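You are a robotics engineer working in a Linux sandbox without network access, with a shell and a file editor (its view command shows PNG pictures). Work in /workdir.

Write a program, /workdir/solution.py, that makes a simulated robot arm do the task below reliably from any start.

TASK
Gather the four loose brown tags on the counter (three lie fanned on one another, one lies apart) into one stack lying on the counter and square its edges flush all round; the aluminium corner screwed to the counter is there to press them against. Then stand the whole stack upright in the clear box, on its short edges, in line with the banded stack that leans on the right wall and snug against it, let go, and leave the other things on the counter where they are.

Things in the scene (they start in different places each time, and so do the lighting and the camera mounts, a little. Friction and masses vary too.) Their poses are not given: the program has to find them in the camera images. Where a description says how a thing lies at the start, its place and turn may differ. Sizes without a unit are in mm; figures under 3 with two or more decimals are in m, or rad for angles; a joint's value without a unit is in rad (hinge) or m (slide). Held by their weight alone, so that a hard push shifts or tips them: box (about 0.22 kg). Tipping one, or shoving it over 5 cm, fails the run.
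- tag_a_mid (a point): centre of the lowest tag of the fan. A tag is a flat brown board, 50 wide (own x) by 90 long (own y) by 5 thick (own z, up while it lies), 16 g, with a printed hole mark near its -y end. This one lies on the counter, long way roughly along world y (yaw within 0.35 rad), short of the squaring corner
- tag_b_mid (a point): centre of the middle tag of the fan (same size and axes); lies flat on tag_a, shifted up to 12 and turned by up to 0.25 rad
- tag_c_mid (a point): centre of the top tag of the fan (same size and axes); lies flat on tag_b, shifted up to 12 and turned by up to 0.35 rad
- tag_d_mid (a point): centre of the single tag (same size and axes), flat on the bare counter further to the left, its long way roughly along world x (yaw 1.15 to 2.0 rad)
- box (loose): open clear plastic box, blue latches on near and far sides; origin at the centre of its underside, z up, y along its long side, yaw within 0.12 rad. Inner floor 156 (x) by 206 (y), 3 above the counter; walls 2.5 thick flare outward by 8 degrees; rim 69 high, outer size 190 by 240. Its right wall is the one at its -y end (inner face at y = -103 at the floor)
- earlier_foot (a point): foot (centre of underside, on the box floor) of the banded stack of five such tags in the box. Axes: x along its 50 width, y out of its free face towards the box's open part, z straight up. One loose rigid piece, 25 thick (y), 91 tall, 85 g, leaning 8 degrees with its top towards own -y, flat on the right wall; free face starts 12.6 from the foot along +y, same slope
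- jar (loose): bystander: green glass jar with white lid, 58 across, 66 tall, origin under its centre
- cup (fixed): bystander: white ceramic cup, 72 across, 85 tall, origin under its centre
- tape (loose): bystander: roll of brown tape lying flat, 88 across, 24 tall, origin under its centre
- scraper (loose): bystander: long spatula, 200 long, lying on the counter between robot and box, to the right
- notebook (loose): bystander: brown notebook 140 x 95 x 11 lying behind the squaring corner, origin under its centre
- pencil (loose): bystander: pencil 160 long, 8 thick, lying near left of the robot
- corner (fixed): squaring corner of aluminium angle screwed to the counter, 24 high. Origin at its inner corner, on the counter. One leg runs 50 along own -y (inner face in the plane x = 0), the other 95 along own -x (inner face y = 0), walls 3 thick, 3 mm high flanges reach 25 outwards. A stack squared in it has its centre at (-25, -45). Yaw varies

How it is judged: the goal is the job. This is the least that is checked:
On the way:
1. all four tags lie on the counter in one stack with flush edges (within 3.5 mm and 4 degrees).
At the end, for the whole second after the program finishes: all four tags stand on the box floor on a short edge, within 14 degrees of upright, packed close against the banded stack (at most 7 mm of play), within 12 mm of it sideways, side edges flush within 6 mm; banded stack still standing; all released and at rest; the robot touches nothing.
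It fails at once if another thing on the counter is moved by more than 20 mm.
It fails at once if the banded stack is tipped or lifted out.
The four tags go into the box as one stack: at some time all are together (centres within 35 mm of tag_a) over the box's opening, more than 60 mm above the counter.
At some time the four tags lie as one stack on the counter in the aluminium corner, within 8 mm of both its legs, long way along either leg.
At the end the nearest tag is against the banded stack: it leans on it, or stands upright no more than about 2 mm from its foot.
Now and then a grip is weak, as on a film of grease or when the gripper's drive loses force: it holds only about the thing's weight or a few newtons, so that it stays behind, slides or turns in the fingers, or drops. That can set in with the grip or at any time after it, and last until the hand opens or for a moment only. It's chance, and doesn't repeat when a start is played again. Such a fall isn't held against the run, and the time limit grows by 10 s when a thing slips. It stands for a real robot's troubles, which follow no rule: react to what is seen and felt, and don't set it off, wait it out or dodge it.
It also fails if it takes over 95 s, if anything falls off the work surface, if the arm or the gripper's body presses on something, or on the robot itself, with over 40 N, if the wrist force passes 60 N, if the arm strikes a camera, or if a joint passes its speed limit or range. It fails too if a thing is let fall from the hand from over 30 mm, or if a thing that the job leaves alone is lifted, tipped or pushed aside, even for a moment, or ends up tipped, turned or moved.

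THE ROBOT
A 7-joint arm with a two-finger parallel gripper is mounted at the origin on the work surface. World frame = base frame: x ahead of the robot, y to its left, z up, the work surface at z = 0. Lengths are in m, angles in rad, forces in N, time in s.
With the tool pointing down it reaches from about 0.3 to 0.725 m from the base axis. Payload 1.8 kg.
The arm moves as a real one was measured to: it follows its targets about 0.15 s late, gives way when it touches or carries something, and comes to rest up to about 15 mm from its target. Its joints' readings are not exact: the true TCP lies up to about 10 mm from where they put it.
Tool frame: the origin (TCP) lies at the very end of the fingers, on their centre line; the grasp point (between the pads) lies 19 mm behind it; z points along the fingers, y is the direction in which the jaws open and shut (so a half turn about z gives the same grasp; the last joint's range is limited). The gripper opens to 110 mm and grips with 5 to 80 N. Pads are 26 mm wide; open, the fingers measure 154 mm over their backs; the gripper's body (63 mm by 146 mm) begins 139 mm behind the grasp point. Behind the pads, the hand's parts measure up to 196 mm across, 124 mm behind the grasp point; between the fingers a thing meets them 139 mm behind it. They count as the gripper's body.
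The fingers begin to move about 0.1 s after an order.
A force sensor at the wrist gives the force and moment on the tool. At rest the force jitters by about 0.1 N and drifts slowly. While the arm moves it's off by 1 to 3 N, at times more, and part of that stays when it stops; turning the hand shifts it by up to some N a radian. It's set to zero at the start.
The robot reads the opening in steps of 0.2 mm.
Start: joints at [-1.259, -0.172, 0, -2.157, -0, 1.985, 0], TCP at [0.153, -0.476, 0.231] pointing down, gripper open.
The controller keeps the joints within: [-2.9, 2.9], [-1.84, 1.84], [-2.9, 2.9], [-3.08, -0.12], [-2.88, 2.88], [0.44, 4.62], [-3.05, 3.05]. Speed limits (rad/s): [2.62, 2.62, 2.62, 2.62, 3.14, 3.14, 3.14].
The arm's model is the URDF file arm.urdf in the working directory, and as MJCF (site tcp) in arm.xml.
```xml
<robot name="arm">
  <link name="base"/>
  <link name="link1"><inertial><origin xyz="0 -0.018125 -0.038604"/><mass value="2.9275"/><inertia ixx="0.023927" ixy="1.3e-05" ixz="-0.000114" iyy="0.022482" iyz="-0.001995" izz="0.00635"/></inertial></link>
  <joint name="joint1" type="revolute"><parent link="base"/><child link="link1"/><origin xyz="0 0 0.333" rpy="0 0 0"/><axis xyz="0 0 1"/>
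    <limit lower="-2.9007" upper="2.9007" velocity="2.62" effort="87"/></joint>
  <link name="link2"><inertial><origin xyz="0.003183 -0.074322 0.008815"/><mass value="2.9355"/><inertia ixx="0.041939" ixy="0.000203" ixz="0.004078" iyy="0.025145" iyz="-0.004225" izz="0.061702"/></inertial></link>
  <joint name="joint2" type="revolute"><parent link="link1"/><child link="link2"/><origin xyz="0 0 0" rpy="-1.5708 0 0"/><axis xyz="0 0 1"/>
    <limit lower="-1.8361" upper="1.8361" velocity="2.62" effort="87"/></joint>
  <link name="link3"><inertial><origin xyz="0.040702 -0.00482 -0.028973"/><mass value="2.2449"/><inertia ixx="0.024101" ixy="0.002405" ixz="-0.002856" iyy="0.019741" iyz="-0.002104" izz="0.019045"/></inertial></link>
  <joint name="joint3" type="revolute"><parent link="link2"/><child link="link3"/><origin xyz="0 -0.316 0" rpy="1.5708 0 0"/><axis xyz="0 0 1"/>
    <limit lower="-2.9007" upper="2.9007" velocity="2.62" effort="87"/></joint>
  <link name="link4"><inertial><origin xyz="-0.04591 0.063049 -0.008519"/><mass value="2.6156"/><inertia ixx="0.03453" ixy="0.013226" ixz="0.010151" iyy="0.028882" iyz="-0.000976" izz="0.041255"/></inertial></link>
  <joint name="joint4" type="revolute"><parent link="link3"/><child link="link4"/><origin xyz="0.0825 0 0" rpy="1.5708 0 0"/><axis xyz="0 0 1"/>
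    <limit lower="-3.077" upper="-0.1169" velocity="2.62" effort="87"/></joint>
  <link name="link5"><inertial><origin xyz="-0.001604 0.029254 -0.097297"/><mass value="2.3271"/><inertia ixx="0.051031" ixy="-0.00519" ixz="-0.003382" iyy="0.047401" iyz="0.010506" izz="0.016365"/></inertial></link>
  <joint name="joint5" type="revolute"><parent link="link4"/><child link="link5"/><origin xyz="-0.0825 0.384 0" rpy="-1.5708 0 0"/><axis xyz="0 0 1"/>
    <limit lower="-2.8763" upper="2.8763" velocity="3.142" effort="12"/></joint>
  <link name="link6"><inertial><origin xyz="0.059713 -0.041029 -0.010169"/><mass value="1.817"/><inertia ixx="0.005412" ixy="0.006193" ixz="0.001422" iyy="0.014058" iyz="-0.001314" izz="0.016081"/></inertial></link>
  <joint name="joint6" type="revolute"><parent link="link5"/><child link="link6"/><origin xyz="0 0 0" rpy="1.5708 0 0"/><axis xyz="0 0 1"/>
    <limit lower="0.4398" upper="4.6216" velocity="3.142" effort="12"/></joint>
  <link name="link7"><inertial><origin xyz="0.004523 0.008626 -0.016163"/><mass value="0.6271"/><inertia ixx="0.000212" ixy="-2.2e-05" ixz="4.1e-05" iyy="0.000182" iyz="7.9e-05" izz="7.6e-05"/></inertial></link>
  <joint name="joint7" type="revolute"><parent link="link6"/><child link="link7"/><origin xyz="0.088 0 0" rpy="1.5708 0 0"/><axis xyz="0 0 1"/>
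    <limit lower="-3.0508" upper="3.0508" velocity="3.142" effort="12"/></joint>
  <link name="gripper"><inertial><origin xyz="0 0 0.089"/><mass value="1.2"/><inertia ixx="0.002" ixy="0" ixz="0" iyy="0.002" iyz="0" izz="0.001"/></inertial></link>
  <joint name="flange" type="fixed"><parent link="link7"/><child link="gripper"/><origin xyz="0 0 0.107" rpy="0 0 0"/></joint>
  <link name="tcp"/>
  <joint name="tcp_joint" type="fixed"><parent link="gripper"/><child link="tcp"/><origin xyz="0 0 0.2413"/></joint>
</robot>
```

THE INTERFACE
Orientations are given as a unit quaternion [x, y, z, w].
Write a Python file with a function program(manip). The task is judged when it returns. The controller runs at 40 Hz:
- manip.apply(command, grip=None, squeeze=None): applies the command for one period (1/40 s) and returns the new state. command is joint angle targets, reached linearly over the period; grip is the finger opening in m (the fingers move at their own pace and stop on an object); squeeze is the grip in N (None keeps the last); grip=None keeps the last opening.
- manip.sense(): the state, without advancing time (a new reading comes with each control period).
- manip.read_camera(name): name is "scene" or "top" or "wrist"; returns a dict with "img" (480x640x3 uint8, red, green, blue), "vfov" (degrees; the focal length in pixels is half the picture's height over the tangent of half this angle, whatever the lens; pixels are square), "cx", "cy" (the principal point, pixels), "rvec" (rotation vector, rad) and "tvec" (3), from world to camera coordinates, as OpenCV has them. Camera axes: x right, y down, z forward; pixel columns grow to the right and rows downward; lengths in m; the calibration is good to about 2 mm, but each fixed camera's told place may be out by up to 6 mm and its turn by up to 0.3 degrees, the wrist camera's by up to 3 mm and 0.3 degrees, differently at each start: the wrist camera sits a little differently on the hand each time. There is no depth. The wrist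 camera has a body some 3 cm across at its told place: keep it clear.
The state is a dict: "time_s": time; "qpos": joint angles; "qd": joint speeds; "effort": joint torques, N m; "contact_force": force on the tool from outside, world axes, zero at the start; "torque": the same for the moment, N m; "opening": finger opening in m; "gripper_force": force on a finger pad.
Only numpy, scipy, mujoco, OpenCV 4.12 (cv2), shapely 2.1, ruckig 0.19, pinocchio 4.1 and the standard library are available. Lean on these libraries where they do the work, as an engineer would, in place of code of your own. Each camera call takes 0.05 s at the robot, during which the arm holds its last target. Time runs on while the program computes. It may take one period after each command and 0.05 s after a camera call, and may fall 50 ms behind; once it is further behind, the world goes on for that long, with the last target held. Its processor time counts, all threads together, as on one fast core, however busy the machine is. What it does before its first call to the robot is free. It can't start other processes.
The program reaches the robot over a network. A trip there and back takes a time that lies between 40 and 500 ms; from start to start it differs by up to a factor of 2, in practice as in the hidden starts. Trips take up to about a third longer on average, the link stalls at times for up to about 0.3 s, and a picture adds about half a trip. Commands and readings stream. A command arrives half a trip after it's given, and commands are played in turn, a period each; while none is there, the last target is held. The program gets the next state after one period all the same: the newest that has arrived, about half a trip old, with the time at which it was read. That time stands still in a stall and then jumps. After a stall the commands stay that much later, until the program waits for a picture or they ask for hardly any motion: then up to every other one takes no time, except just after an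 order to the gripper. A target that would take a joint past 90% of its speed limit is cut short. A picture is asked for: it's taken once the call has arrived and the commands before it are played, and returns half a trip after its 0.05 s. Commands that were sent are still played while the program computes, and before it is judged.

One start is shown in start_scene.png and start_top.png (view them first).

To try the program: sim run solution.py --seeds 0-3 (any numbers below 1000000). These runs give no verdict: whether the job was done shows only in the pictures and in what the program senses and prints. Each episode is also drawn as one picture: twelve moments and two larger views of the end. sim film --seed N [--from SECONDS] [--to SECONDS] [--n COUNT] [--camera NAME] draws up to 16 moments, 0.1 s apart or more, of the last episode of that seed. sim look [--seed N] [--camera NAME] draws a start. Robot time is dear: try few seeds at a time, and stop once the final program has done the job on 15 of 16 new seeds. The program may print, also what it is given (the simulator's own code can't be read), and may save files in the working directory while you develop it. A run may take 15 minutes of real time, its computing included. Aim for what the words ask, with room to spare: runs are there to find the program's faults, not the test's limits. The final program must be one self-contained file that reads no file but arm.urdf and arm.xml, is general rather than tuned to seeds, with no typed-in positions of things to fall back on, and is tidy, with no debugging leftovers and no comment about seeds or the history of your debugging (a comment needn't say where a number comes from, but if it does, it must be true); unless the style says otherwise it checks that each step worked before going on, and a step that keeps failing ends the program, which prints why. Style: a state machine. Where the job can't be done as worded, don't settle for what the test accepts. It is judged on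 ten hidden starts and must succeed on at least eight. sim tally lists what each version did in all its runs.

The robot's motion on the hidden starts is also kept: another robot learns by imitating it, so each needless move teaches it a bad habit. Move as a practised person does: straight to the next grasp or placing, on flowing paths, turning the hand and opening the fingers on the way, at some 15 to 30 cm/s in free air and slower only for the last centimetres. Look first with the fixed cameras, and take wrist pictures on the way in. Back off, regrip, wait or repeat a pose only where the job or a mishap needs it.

View /workdir/start_scene.png

View /workdir/start_top.png

```bash
cd /workdir; ls -la; cat arm.xml; sim --help; sim run --help; sim look --help; sim film --help; nproc; python -V
```

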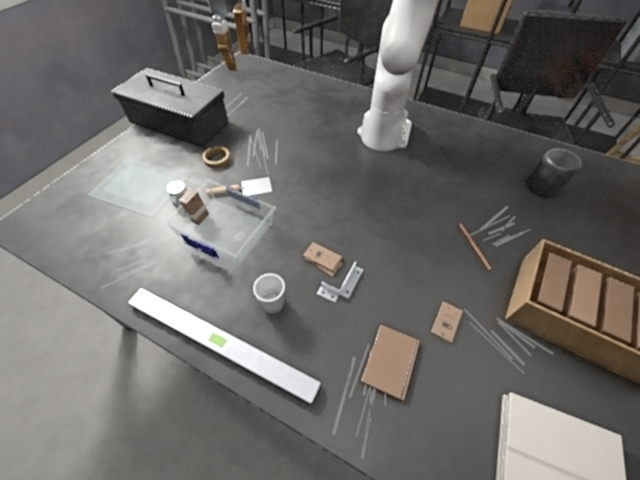

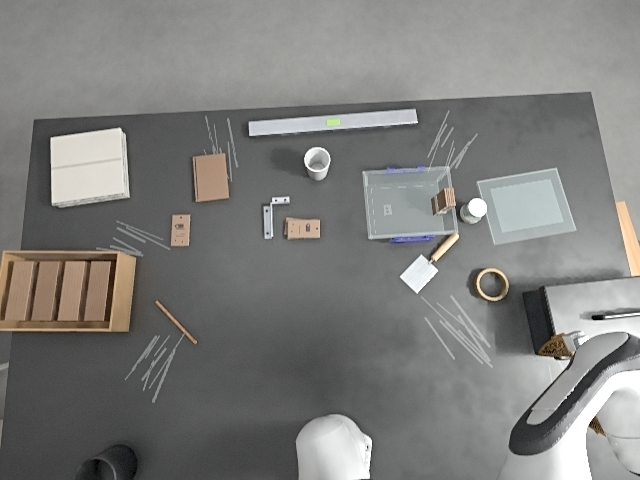

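```text
total 780
drwxr-xr-x  3 agent agent   4096 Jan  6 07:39 .
drwxr-xr-x 23 root  root    4096 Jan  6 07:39 ..
-rw-r--r--  1 agent agent   3548 Jan  1  1970 arm.urdf
-rw-r--r--  1 agent agent   2521 Jan  1  1970 arm.xml
drwxr-xr-x  2 agent agent   4096 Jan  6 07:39 pics
-rw-r--r--  1 agent agent 402808 Jan  1  1970 start_scene.png
-rw-r--r--  1 agent agent 370153 Jan  1  1970 start_top.png
<mujoco model="arm">
  <compiler angle="radian" eulerseq="XYZ"/>
  <worldbody>
    <body name="link1" pos="0 0 0.333" euler="0 0 0">
      <joint name="joint1" axis="0 0 1" range="-2.9007 2.9007" armature="0.135"/>
      <inertial pos="0 -0.018125 -0.038604" mass="2.9275" fullinertia="0.023927 0.022482 0.00635 1.3e-05 -0.000114 -0.001995"/>
      <body name="link2" pos="0 0 0" euler="-1.5708 0 0">
        <joint name="joint2" axis="0 0 1" range="-1.8361 1.8361" armature="0.271"/>
        <inertial pos="0.003183 -0.074322 0.008815" mass="2.9355" fullinertia="0.041939 0.025145 0.061702 0.000203 0.004078 -0.004225"/>
        <body name="link3" pos="0 -0.316 0" euler="1.5708 0 0">
          <joint name="joint3" axis="0 0 1" range="-2.9007 2.9007" armature="0.0984"/>
          <inertial pos="0.040702 -0.00482 -0.028973" mass="2.2449" fullinertia="0.024101 0.019741 0.019045 0.002405 -0.002856 -0.002104"/>
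          <body name="link4" pos="0.0825 0 0" euler="1.5708 0 0">
            <joint name="joint4" axis="0 0 1" range="-3.077 -0.1169" armature="0.0771"/>
            <inertial pos="-0.04591 0.063049 -0.008519" mass="2.6156" fullinertia="0.03453 0.028882 0.041255 0.013226 0.010151 -0.000976"/>
            <body name="link5" pos="-0.0825 0.384 0" euler="-1.5708 0 0">
              <joint name="joint5" axis="0 0 1" range="-2.8763 2.8763" armature="0.0378"/>
              <inertial pos="-0.001604 0.029254 -0.097297" mass="2.3271" fullinertia="0.051031 0.047401 0.016365 -0.00519 -0.003382 0.010506"/>
              <body name="link6" pos="0 0 0" euler="1.5708 0 0">
                <joint name="joint6" axis="0 0 1" range="0.4398 4.6216" armature="0.0402"/>
                <inertial pos="0.059713 -0.041029 -0.010169" mass="1.817" fullinertia="0.005412 0.014058 0.016081 0.006193 0.001422 -0.001314"/>
                <body name="link7" pos="0.088 0 0" euler="1.5708 0 0">
                  <joint name="joint7" axis="0 0 1" range="-3.0508 3.0508" armature="0.0228"/>
                  <inertial pos="0.004523 0.008626 -0.016163" mass="0.6271" fullinertia="0.000212 0.000182 7.6e-05 -2.2e-05 4.1e-05 7.9e-05"/>
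                  <body name="gripper" pos="0 0 0.107" euler="0 0 0">
                    <inertial pos="0 0 0.089" mass="1.2" diaginertia="0.002 0.002 0.001"/>
                    <site name="tcp" pos="0 0 0.2413"/>
                  </body>
                </body>
              </body>
            </body>
          </body>
        </body>
      </body>
    </body>
  </worldbody>
</mujoco>usage: sim [-h] {run,look,film,tally} ...

positional arguments:
  {run,look,film,tally}

options:
  -h, --help            show this help message and exit
usage: sim run [-h] [--seeds SEEDS] [--film] program

positional arguments:
  program

options:
  -h, --help     show this help message and exit
  --seeds SEEDS
  --film
usage: sim look [-h] [--seed SEED] [--camera CAMERA]

options:
  -h, --help       show this help message and exit
  --seed SEED
  --camera CAMERA
usage: sim film [-h] [--seed SEED] [--from START] [--to STOP] [--n N]
                [--camera CAMERA]

options:
  -h, --help       show this help message and exit
  --seed SEED
  --from START
  --to STOP
  --n N
  --camera CAMERA
4
Python 3.13.15
```

```bash
cd /workdir; sim look --seed 1 --camera wrist; sim look --seed 1 --camera top; sim look --seed 2; ls -la pics; sim tally; python -c "
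import cv2
a=cv2.imread('start_top.png');print(a.shape)
cv2.imwrite('/tmp/a.png',cv2.resize(a[130:290,150:510],None,fx=4,fy=4,interpolation=cv2.INTER_CUBIC))
a=cv2.imread('start_scene.png')
cv2.imwrite('/tmp/b.png',cv2.resize(a[160:360,150:480],None,fx=4,fy=4,interpolation=cv2.INTER_CUBIC))"
```

View /tmp/a.png

View /tmp/b.png

```text
picture: /workdir/pics/look_1.png
picture: /workdir/pics/look_2.png
picture: /workdir/pics/look_3.png
total 1164
drwxr-xr-x 2 agent agent   4096 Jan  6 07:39 .
drwxr-xr-x 3 agent agent   4096 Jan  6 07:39 ..
-rw-r--r-- 1 agent agent 399020 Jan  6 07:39 look_1.png
-rw-r--r-- 1 agent agent 379190 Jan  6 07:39 look_2.png
-rw-r--r-- 1 agent agent 398818 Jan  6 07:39 look_3.png
no runs yet
(480, 640, 3)
```

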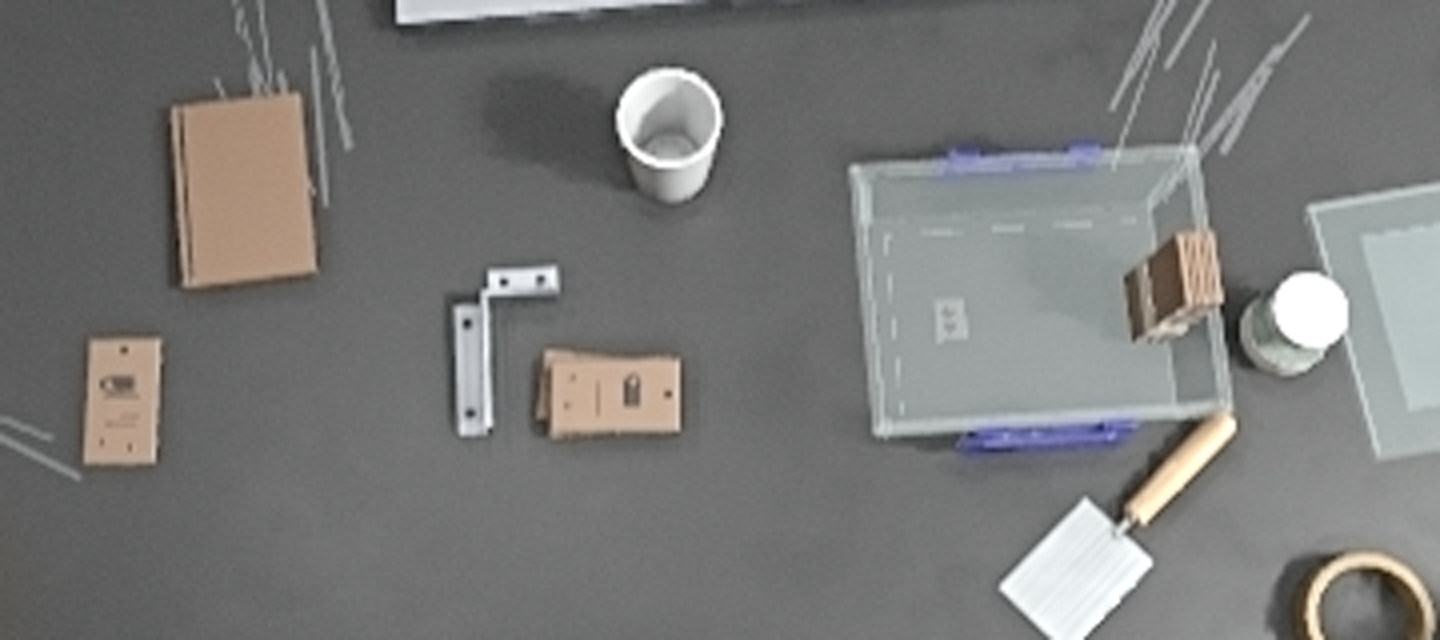

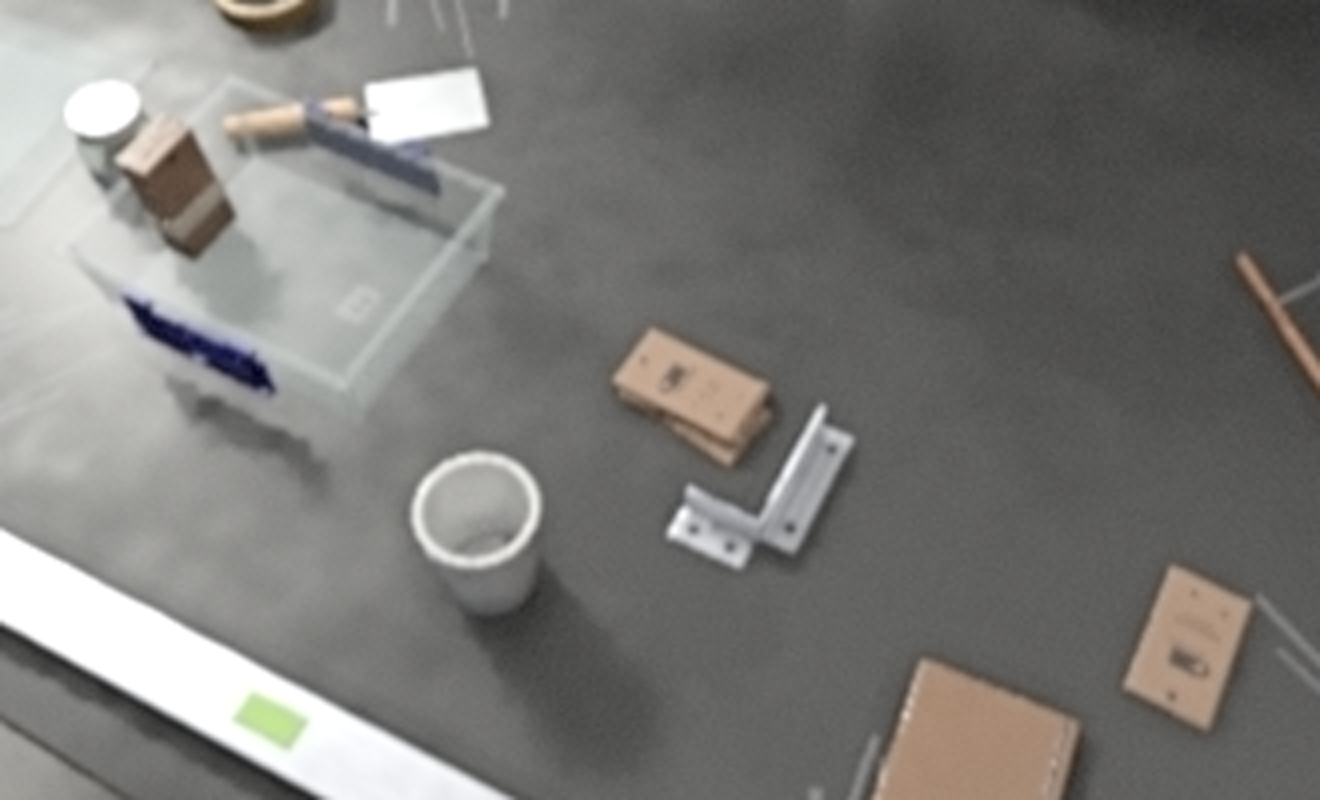

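View /workdir/pics/look_1.png

View /workdir/pics/look_2.png

View /workdir/pics/look_3.png

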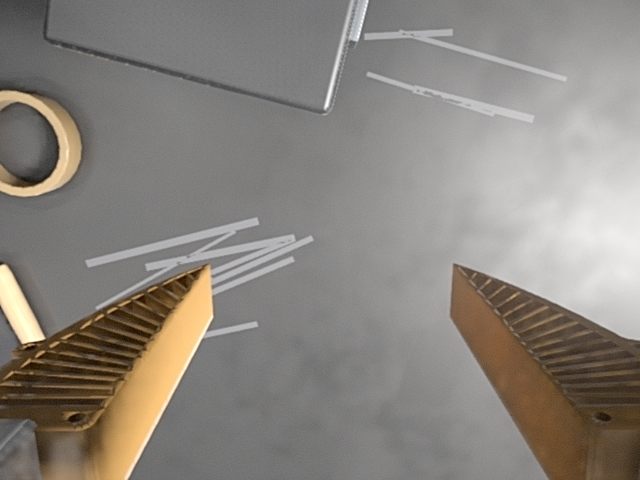

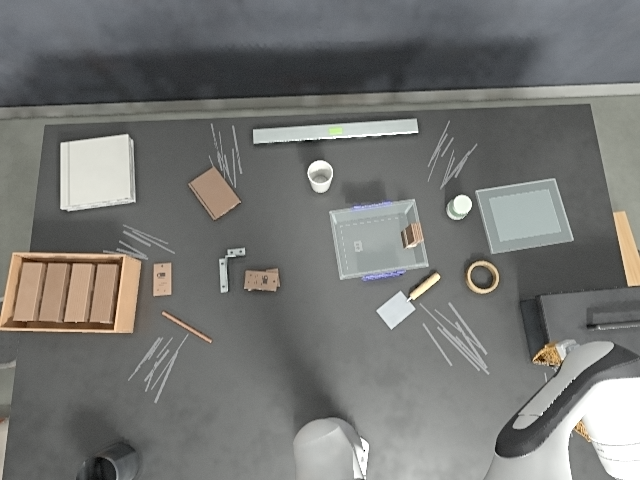

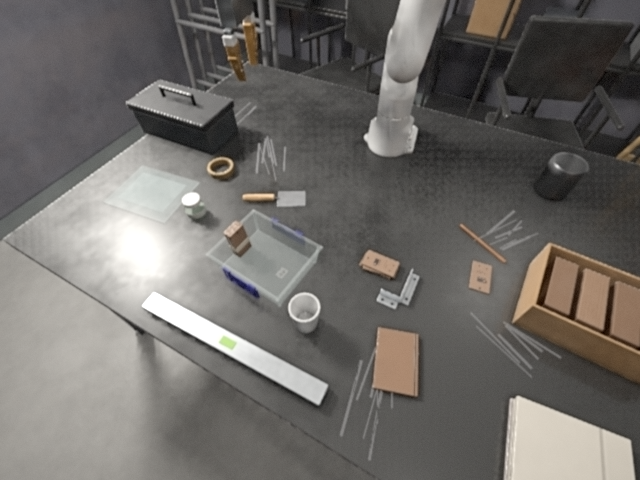

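```bash
mkdir -p /workdir/dev/data; cd /workdir; cat > dev/grab.py <<'E'
import pickle, os, time, numpy as np
def program(manip):
    s0=manip.sense()
    out={'s':s0}
    ts=[]
    for n in ('top','scene','wrist'):
        out[n]=manip.read_camera(n); ts.append(manip.sense()['time_s'])
    k=len([f for f in os.listdir('dev/data') if f.startswith('start')])
    name='dev/data/start_%s.pkl'%abs(hash(out['top']['tvec'].tobytes() if hasattr(out['top']['tvec'],'tobytes') else tuple(out['top']['tvec'])))
    pickle.dump(out,open(name,'wb'))
    print(name,ts,s0)
    for n in ('top','scene','wrist'):
        print(n,{k:v for k,v in out[n].items() if k!='img'})
E
time sim run dev/grab.py --seeds 0-1; ls dev/data
```

```text
seed 0: ran (1.67 s)
  peaks (forces smoothed over 0.04 s; joint_speed as a share of its limit): {'wrist_N': 0.06, 'joint_speed': 0.0}
  printed:
    dev/data/start_5203117116955765474.pkl [0.1083, 0.225, 0.35] {'time_s': 0.0, 'qpos': array([-1.25900420e+00, -1.69717069e-01, -4.45672323e-05, -2.15614601e+00,
           -3.96318821e-07,  1.98541024e+00,  8.24820164e-06]), 'qd': array([-2.98703786e-03, -1.21599454e-03, -2.66670044e-03, -1.46399380e-04,
            1.23795792e-03,  4.28825100e-03, -5.88216960e-05]), 'effort': array([ 1.97157061e-04, -2.73951063e+01, -1.64172543e-01,  2.52864835e+01,
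            7.55019939e-01,  2.64460225e+00, -6.88119621e-02]), 'contact_force': array([0., 0., 0.]), 'torque': array([-0.00360391, -0.00233114, -0.00542085]), 'gripper_force': 0.0, 'opening': 0.110514}
    top {'vfov': 59.634813530832204, 'cx': 320.49095483701285, 'cy': 240.09123854411547, 'rvec': array([ 2.07938796, -2.132071  ,  0.23197475]), 'tvec': array([0.01537108, 0.53593723, 1.06609833])}
    scene {'vfov': 71.99269123289957, 'cx': 316.6016210711952, 'cy': 242.8676174417, 'rvec': array([ 1.38568591,  2.34771689, -0.74186112]), 'tvec': array([ 0.237265  , -0.36191106,  1.22003378])}
    wrist {'vfov': 50.59393636992067, 'cx': 323.07599820621414, 'cy': 233.3939246264038, 'rvec': array([-0.47615524,  3.04328333,  0.37504657]), 'tvec': array([0.00779431, 0.45283934, 0.57939768])}
seed 1: ran (1.67 s)
  peaks (forces smoothed over 0.04 s; joint_speed as a share of its limit): {'wrist_N': 0.06, 'joint_speed': 0.0}
  printed:
    dev/data/start_477597262217792583.pkl [0.0917, 0.2167, 0.3417] {'time_s': 0.0, 'qpos': array([-1.25899891e+00, -1.69712225e-01, -5.19380716e-05, -2.15615127e+00,
            1.09671729e-06,  1.98542422e+00, -2.19860650e-06]), 'qd': array([-0.00256353, -0.00014043,  0.00285881,  0.00235906,  0.0016015 ,
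            0.0020899 ,  0.00077091]), 'effort': array([ 1.86878096e-03, -2.73826678e+01, -1.58192917e-01,  2.53012901e+01,
            7.66099970e-01,  2.64937949e+00, -6.90067151e-02]), 'contact_force': array([0., 0., 0.]), 'torque': array([ 0.00534935, -0.01223906,  0.00362105]), 'gripper_force': 0.0, 'opening': 0.110514}
    top {'vfov': 59.634813530832204, 'cx': 320.49095483701285, 'cy': 240.09123854411547, 'rvec': array([ 2.05628477, -2.14096946,  0.23340598]), 'tvec': array([0.0383623 , 0.53105227, 1.08629674])}
    scene {'vfov': 71.99269123289957, 'cx': 316.6016210711952, 'cy': 242.8676174417, 'rvec': array([ 1.44155929,  2.29351606, -0.7366794 ]), 'tvec': array([ 0.20316561, -0.37800768,  1.19472753])}
    wrist {'vfov': 50.59393636992067, 'cx': 323.07599820621414, 'cy': 233.3939246264038, 'rvec': array([-0.47615558,  3.04328312,  0.3750469 ]), 'tvec': array([0.00779299, 0.45283774, 0.57940298])}
2 run
start_477597262217792583.pkl
start_5203117116955765474.pkl

real	0m4.511s
user	0m0.027s
sys	0m0.009s
```

```bash
cd /workdir; rm dev/data/*; sim run dev/grab.py --seeds 0-19 > dev/grab.log; grep -A2 '^seed' dev/grab.log | head -3; python - <<'E'
import re,os,pickle,numpy as np,cv2,mujoco
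t=open('dev/grab.log').read()
for i,m in enumerate(re.findall(r'(dev/data/start_\d+.pkl) (\[.*?\])',t)):
    os.rename(m[0],'dev/data/s%d.pkl'%i); print(i,m[1])
np.set_printoptions(precision=4,suppress=True)
M=mujoco.MjModel.from_xml_path('arm.xml');D=mujoco.MjData(M)
for i in range(3):
    d=pickle.load(open('dev/data/s%d.pkl'%i,'rb'))
    D.qpos[:]=d['s']['qpos'];mujoco.mj_kinematics(M,D)
    p=D.site_xpos[0];R=D.site_xmat[0].reshape(3,3)
    for n in('top','scene','wrist'):
        Rc=cv2.Rodrigues(d[n]['rvec'])[0];c=-Rc.T@d[n]['tvec'];print(n,c)
    print(p,R);print(R.T@(c-p));print(R.T@Rc.T)
ims=[pickle.load(open('dev/data/s%d.pkl'%i,'rb'))['top']['img'][120:340,130:510,::-1] for i in range(20)]
cv2.imwrite('/tmp/a.png',np.vstack([np.hstack(ims[i:i+4]) for i in range(0,20,4)]))
ims=[pickle.load(open('dev/data/s%d.pkl'%i,'rb'))['scene']['img'][140:380,140:520,::-1] for i in range(20)]
cv2.imwrite('/tmp/b.png',np.vstack([np.hstack(ims[i:i+4]) for i in range(0,20,4)]))
ims=[cv2.resize(pickle.load(open('dev/data/s%d.pkl'%i,'rb'))['wrist']['img'][...,::-1],None,fx=.6,fy=.6) for i in range(12)]
cv2.imwrite('/tmp/c.png',np.vstack([np.hstack(ims[i:i+4]) for i in range(0,12,4)]))
E
```

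View /tmp/a.png

View /tmp/b.png

View /tmp/c.png

```text
seed 0: ran (1.67 s)
  peaks (forces smoothed over 0.04 s; joint_speed as a share of its limit): {'wrist_N': 0.06, 'joint_speed': 0.0}
  printed:
0 [0.1083, 0.225, 0.35]
1 [0.0917, 0.2167, 0.3417]
2 [0.125, 0.3, 0.4667]
3 [0.0917, 0.2167, 0.3417]
4 [0.1167, 0.25, 0.3917]
5 [0.1083, 0.4667, 0.5917]
6 [0.0917, 0.2667, 0.3833]
7 [0.0917, 0.2167, 0.3333]
8 [0.1417, 0.3167, 0.4667]
9 [0.1, 0.225, 0.3583]
10 [0.1083, 0.2583, 0.4167]
11 [0.1, 0.2333, 0.3833]
12 [0.125, 0.3083, 0.4833]
13 [0.1, 0.225, 0.3417]
14 [0.1167, 0.275, 0.4083]
15 [0.1167, 0.25, 0.3833]
16 [0.1333, 0.3083, 0.4667]
17 [0.1333, 0.325, 0.4917]
18 [0.1167, 0.2583, 0.3917]
19 [0.25, 0.4, 0.5417]
top [0.2918 0.0055 1.1571]
scene [0.9941 0.2685 0.7845]
wrist [ 0.1849 -0.5498  0.452 ]
[ 0.1534 -0.4761  0.2304] [[ 0.3067 -0.9518 -0.0003]
 [-0.9518 -0.3067  0.001 ]
 [-0.001  -0.     -1.    ]]
[ 0.0796 -0.0074 -0.2217]
[[-0.0012 -0.9703 -0.2419]
 [ 1.     -0.0014  0.0004]
 [-0.0007 -0.2419  0.9703]]
top [0.2743 0.0161 1.1782]
scene [0.9969 0.2471 0.7461]
wrist [ 0.1849 -0.5498  0.4521]
[ 0.1534 -0.4761  0.2304] [[ 0.3067 -0.9518 -0.0003]
 [-0.9518 -0.3067  0.001 ]
 [-0.001  -0.     -1.    ]]
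[ 0.0796 -0.0074 -0.2217]
[[-0.0013 -0.9703 -0.2419]
 [ 1.     -0.0014  0.0004]
 [-0.0007 -0.2419  0.9703]]
top [0.2857 0.033  1.1835]
scene [1.0134 0.2747 0.7703]
wrist [ 0.1849 -0.5498  0.4521]
[ 0.1534 -0.4761  0.2304] [[ 0.3067 -0.9518 -0.0003]
 [-0.9518 -0.3067  0.001 ]
 [-0.001  -0.     -1.    ]]
[ 0.0796 -0.0074 -0.2217]
[[-0.0013 -0.9703 -0.2419]
 [ 1.     -0.0014  0.0004]
 [-0.0007 -0.2419  0.9703]]
```

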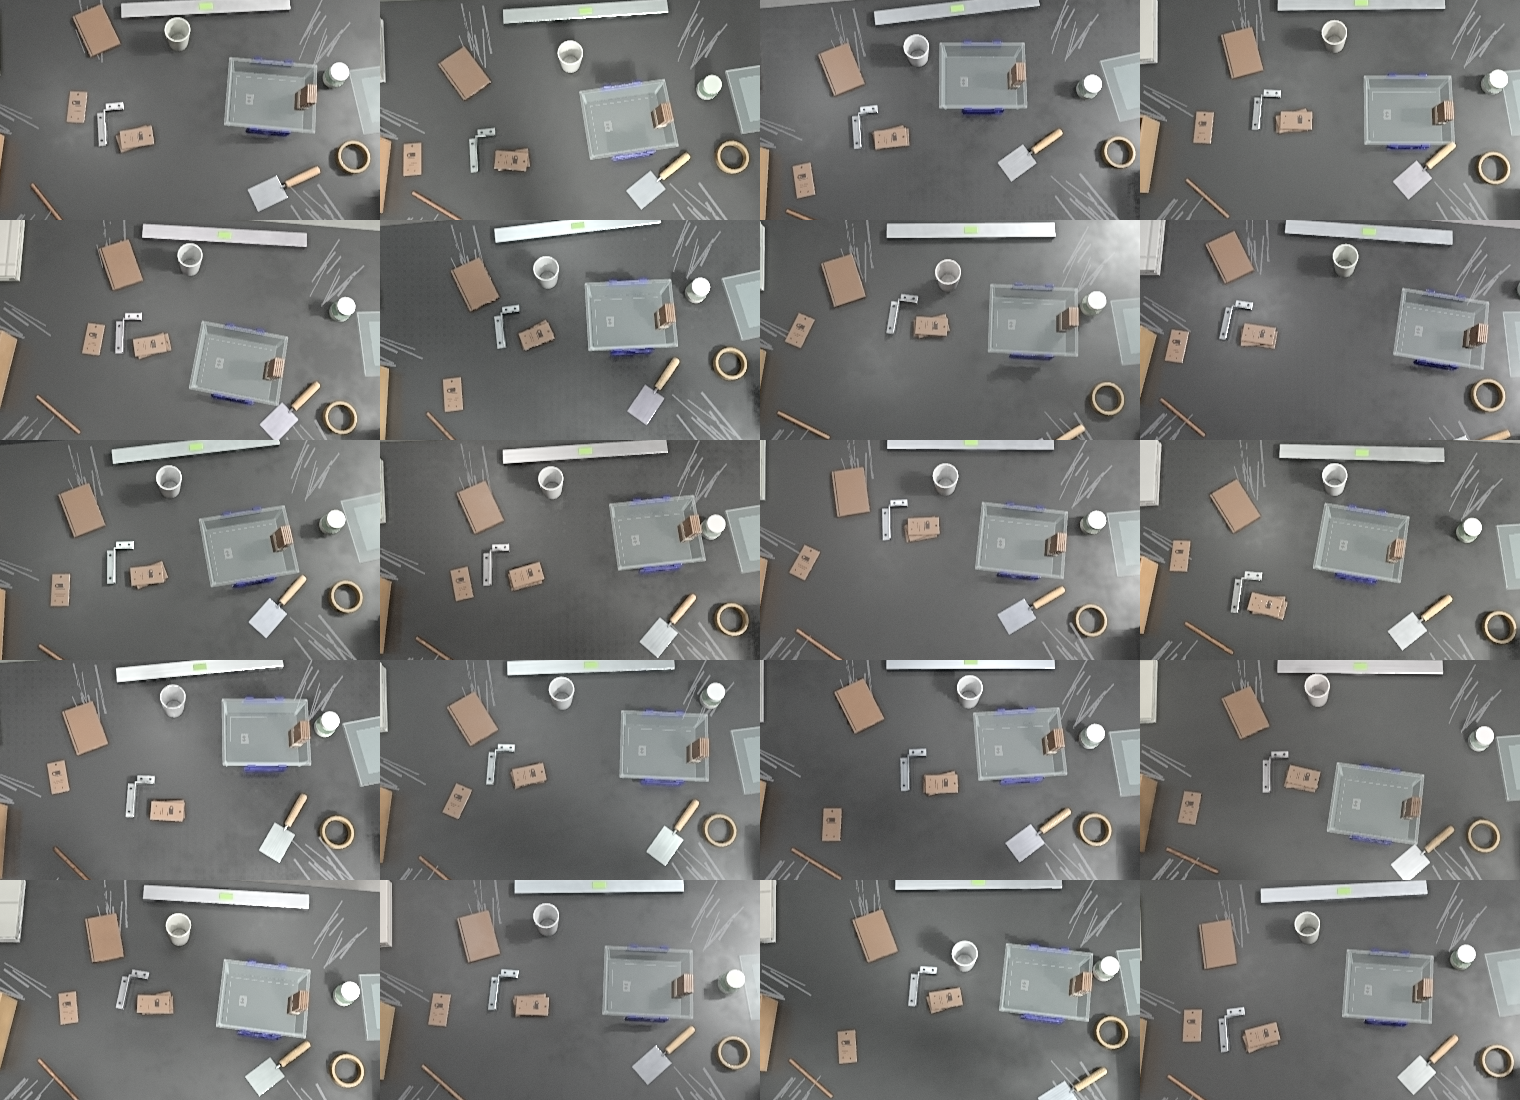

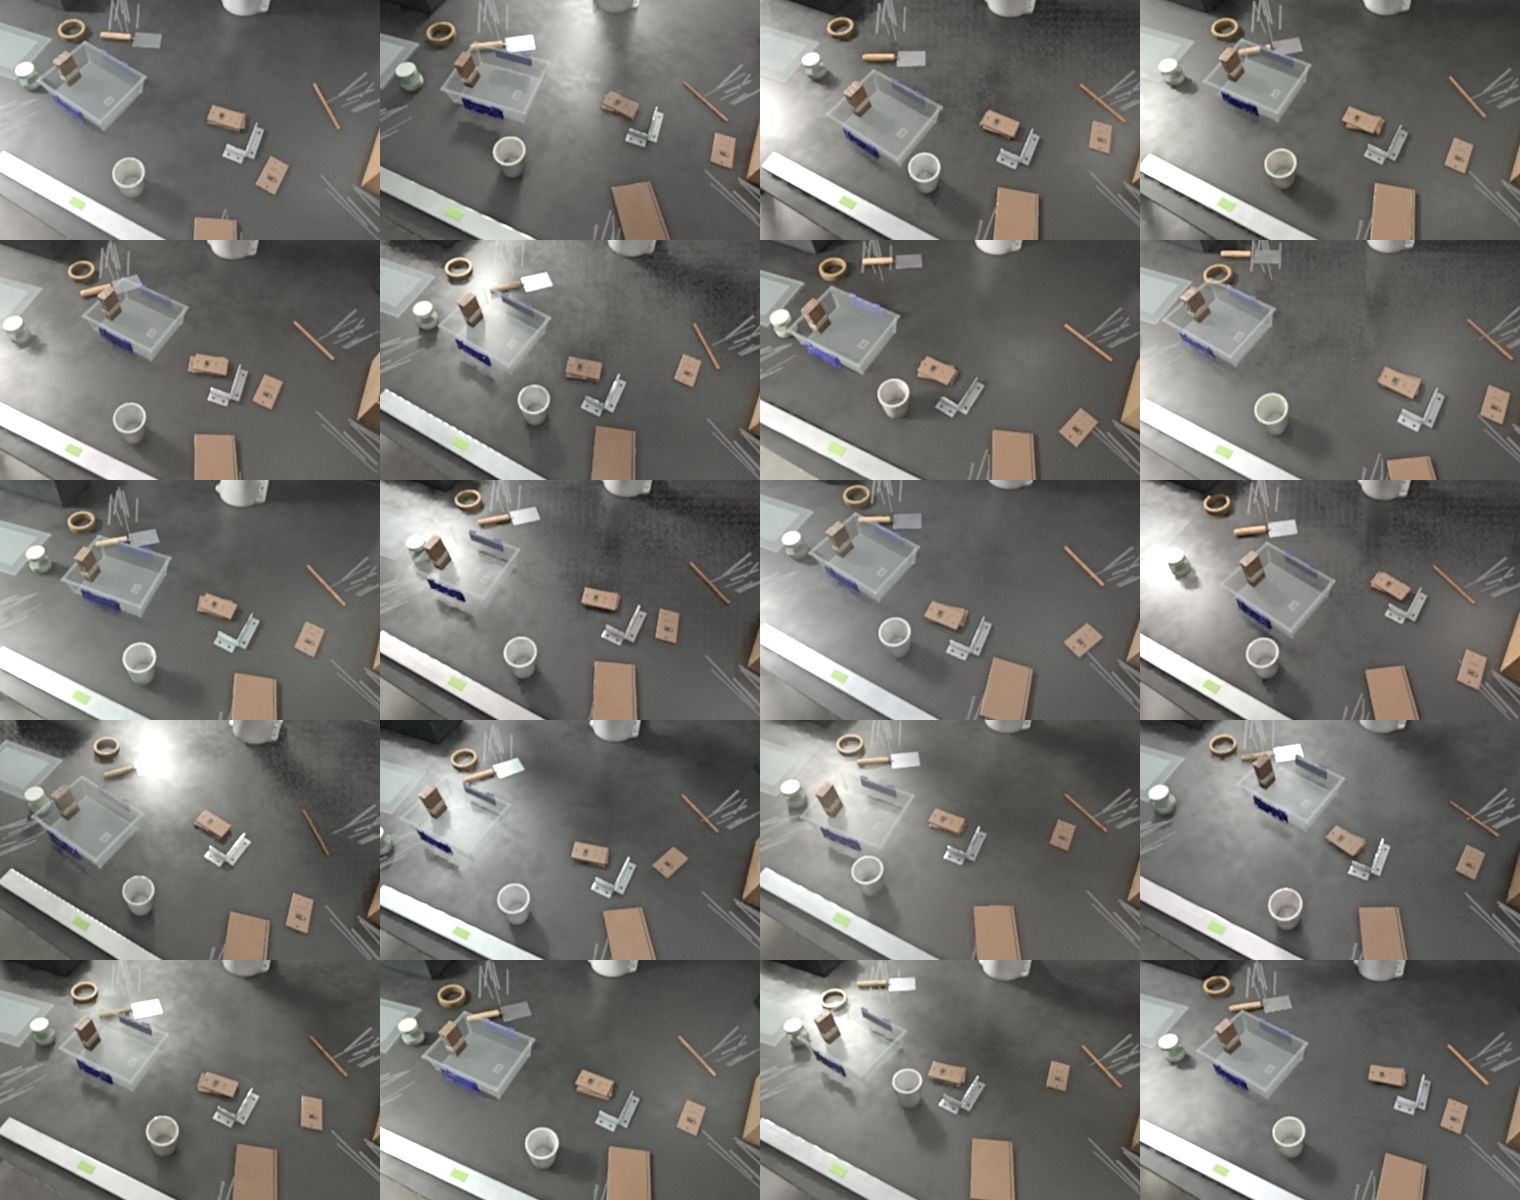

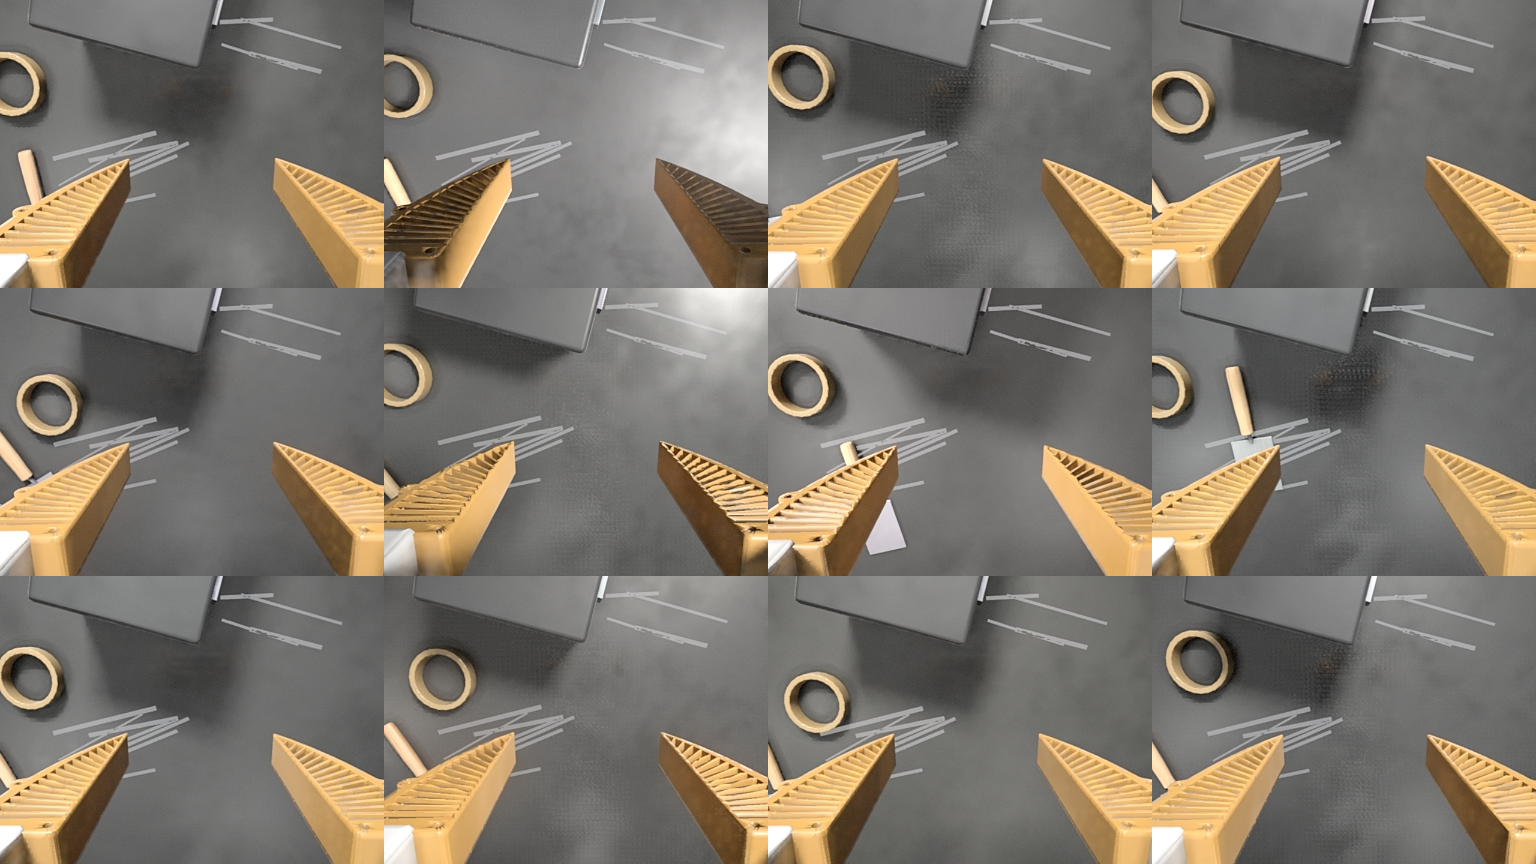

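```bash
cd /workdir; cat > dev/util.py <<'E'
import pickle,numpy as np,cv2
np.set_printoptions(precision=4,suppress=True,linewidth=170)
def load(i): return pickle.load(open('/workdir/dev/data/s%d.pkl'%i,'rb'))
def proj(c,P):
    R=cv2.Rodrigues(np.array(c['rvec']))[0];f=240/np.tan(np.radians(c['vfov'])/2)
    q=P@R.T+c['tvec'];return q[...,:2]/q[...,2:]*f+[c['cx'],c['cy']]
def ortho(c,x0,x1,y0,y1,res,z=0):
    X,Y=np.meshgrid(np.arange(x1,x0,-res),np.arange(y1,y0,-res),indexing='ij')
    uv=proj(c,np.stack([X,Y,0*X+z],-1)).astype('f')
    return cv2.remap(c['img'],uv[...,0],uv[...,1],cv2.INTER_CUBIC)
def grid(ims,n,name):
    ims=list(ims)
    while len(ims)%n: ims.append(0*ims[0])
    cv2.imwrite(name,np.vstack([np.hstack(ims[i:i+n]) for i in range(0,len(ims),n)])[...,::-1])
E
cd dev; python - <<'E'
from util import *
ims=[]
for i in (18,15,9,5,11,6):
    a=ortho(load(i)['top'],.3,.75,-.45,.45,.001).copy()
    for k in range(0,900,100): a[::4,k]=(255,255,0)
    for k in range(50,450,100): a[k,::4]=(255,255,0)
    ims.append(a)
grid(ims,2,'/tmp/a.png')
E
```

View /tmp/a.png

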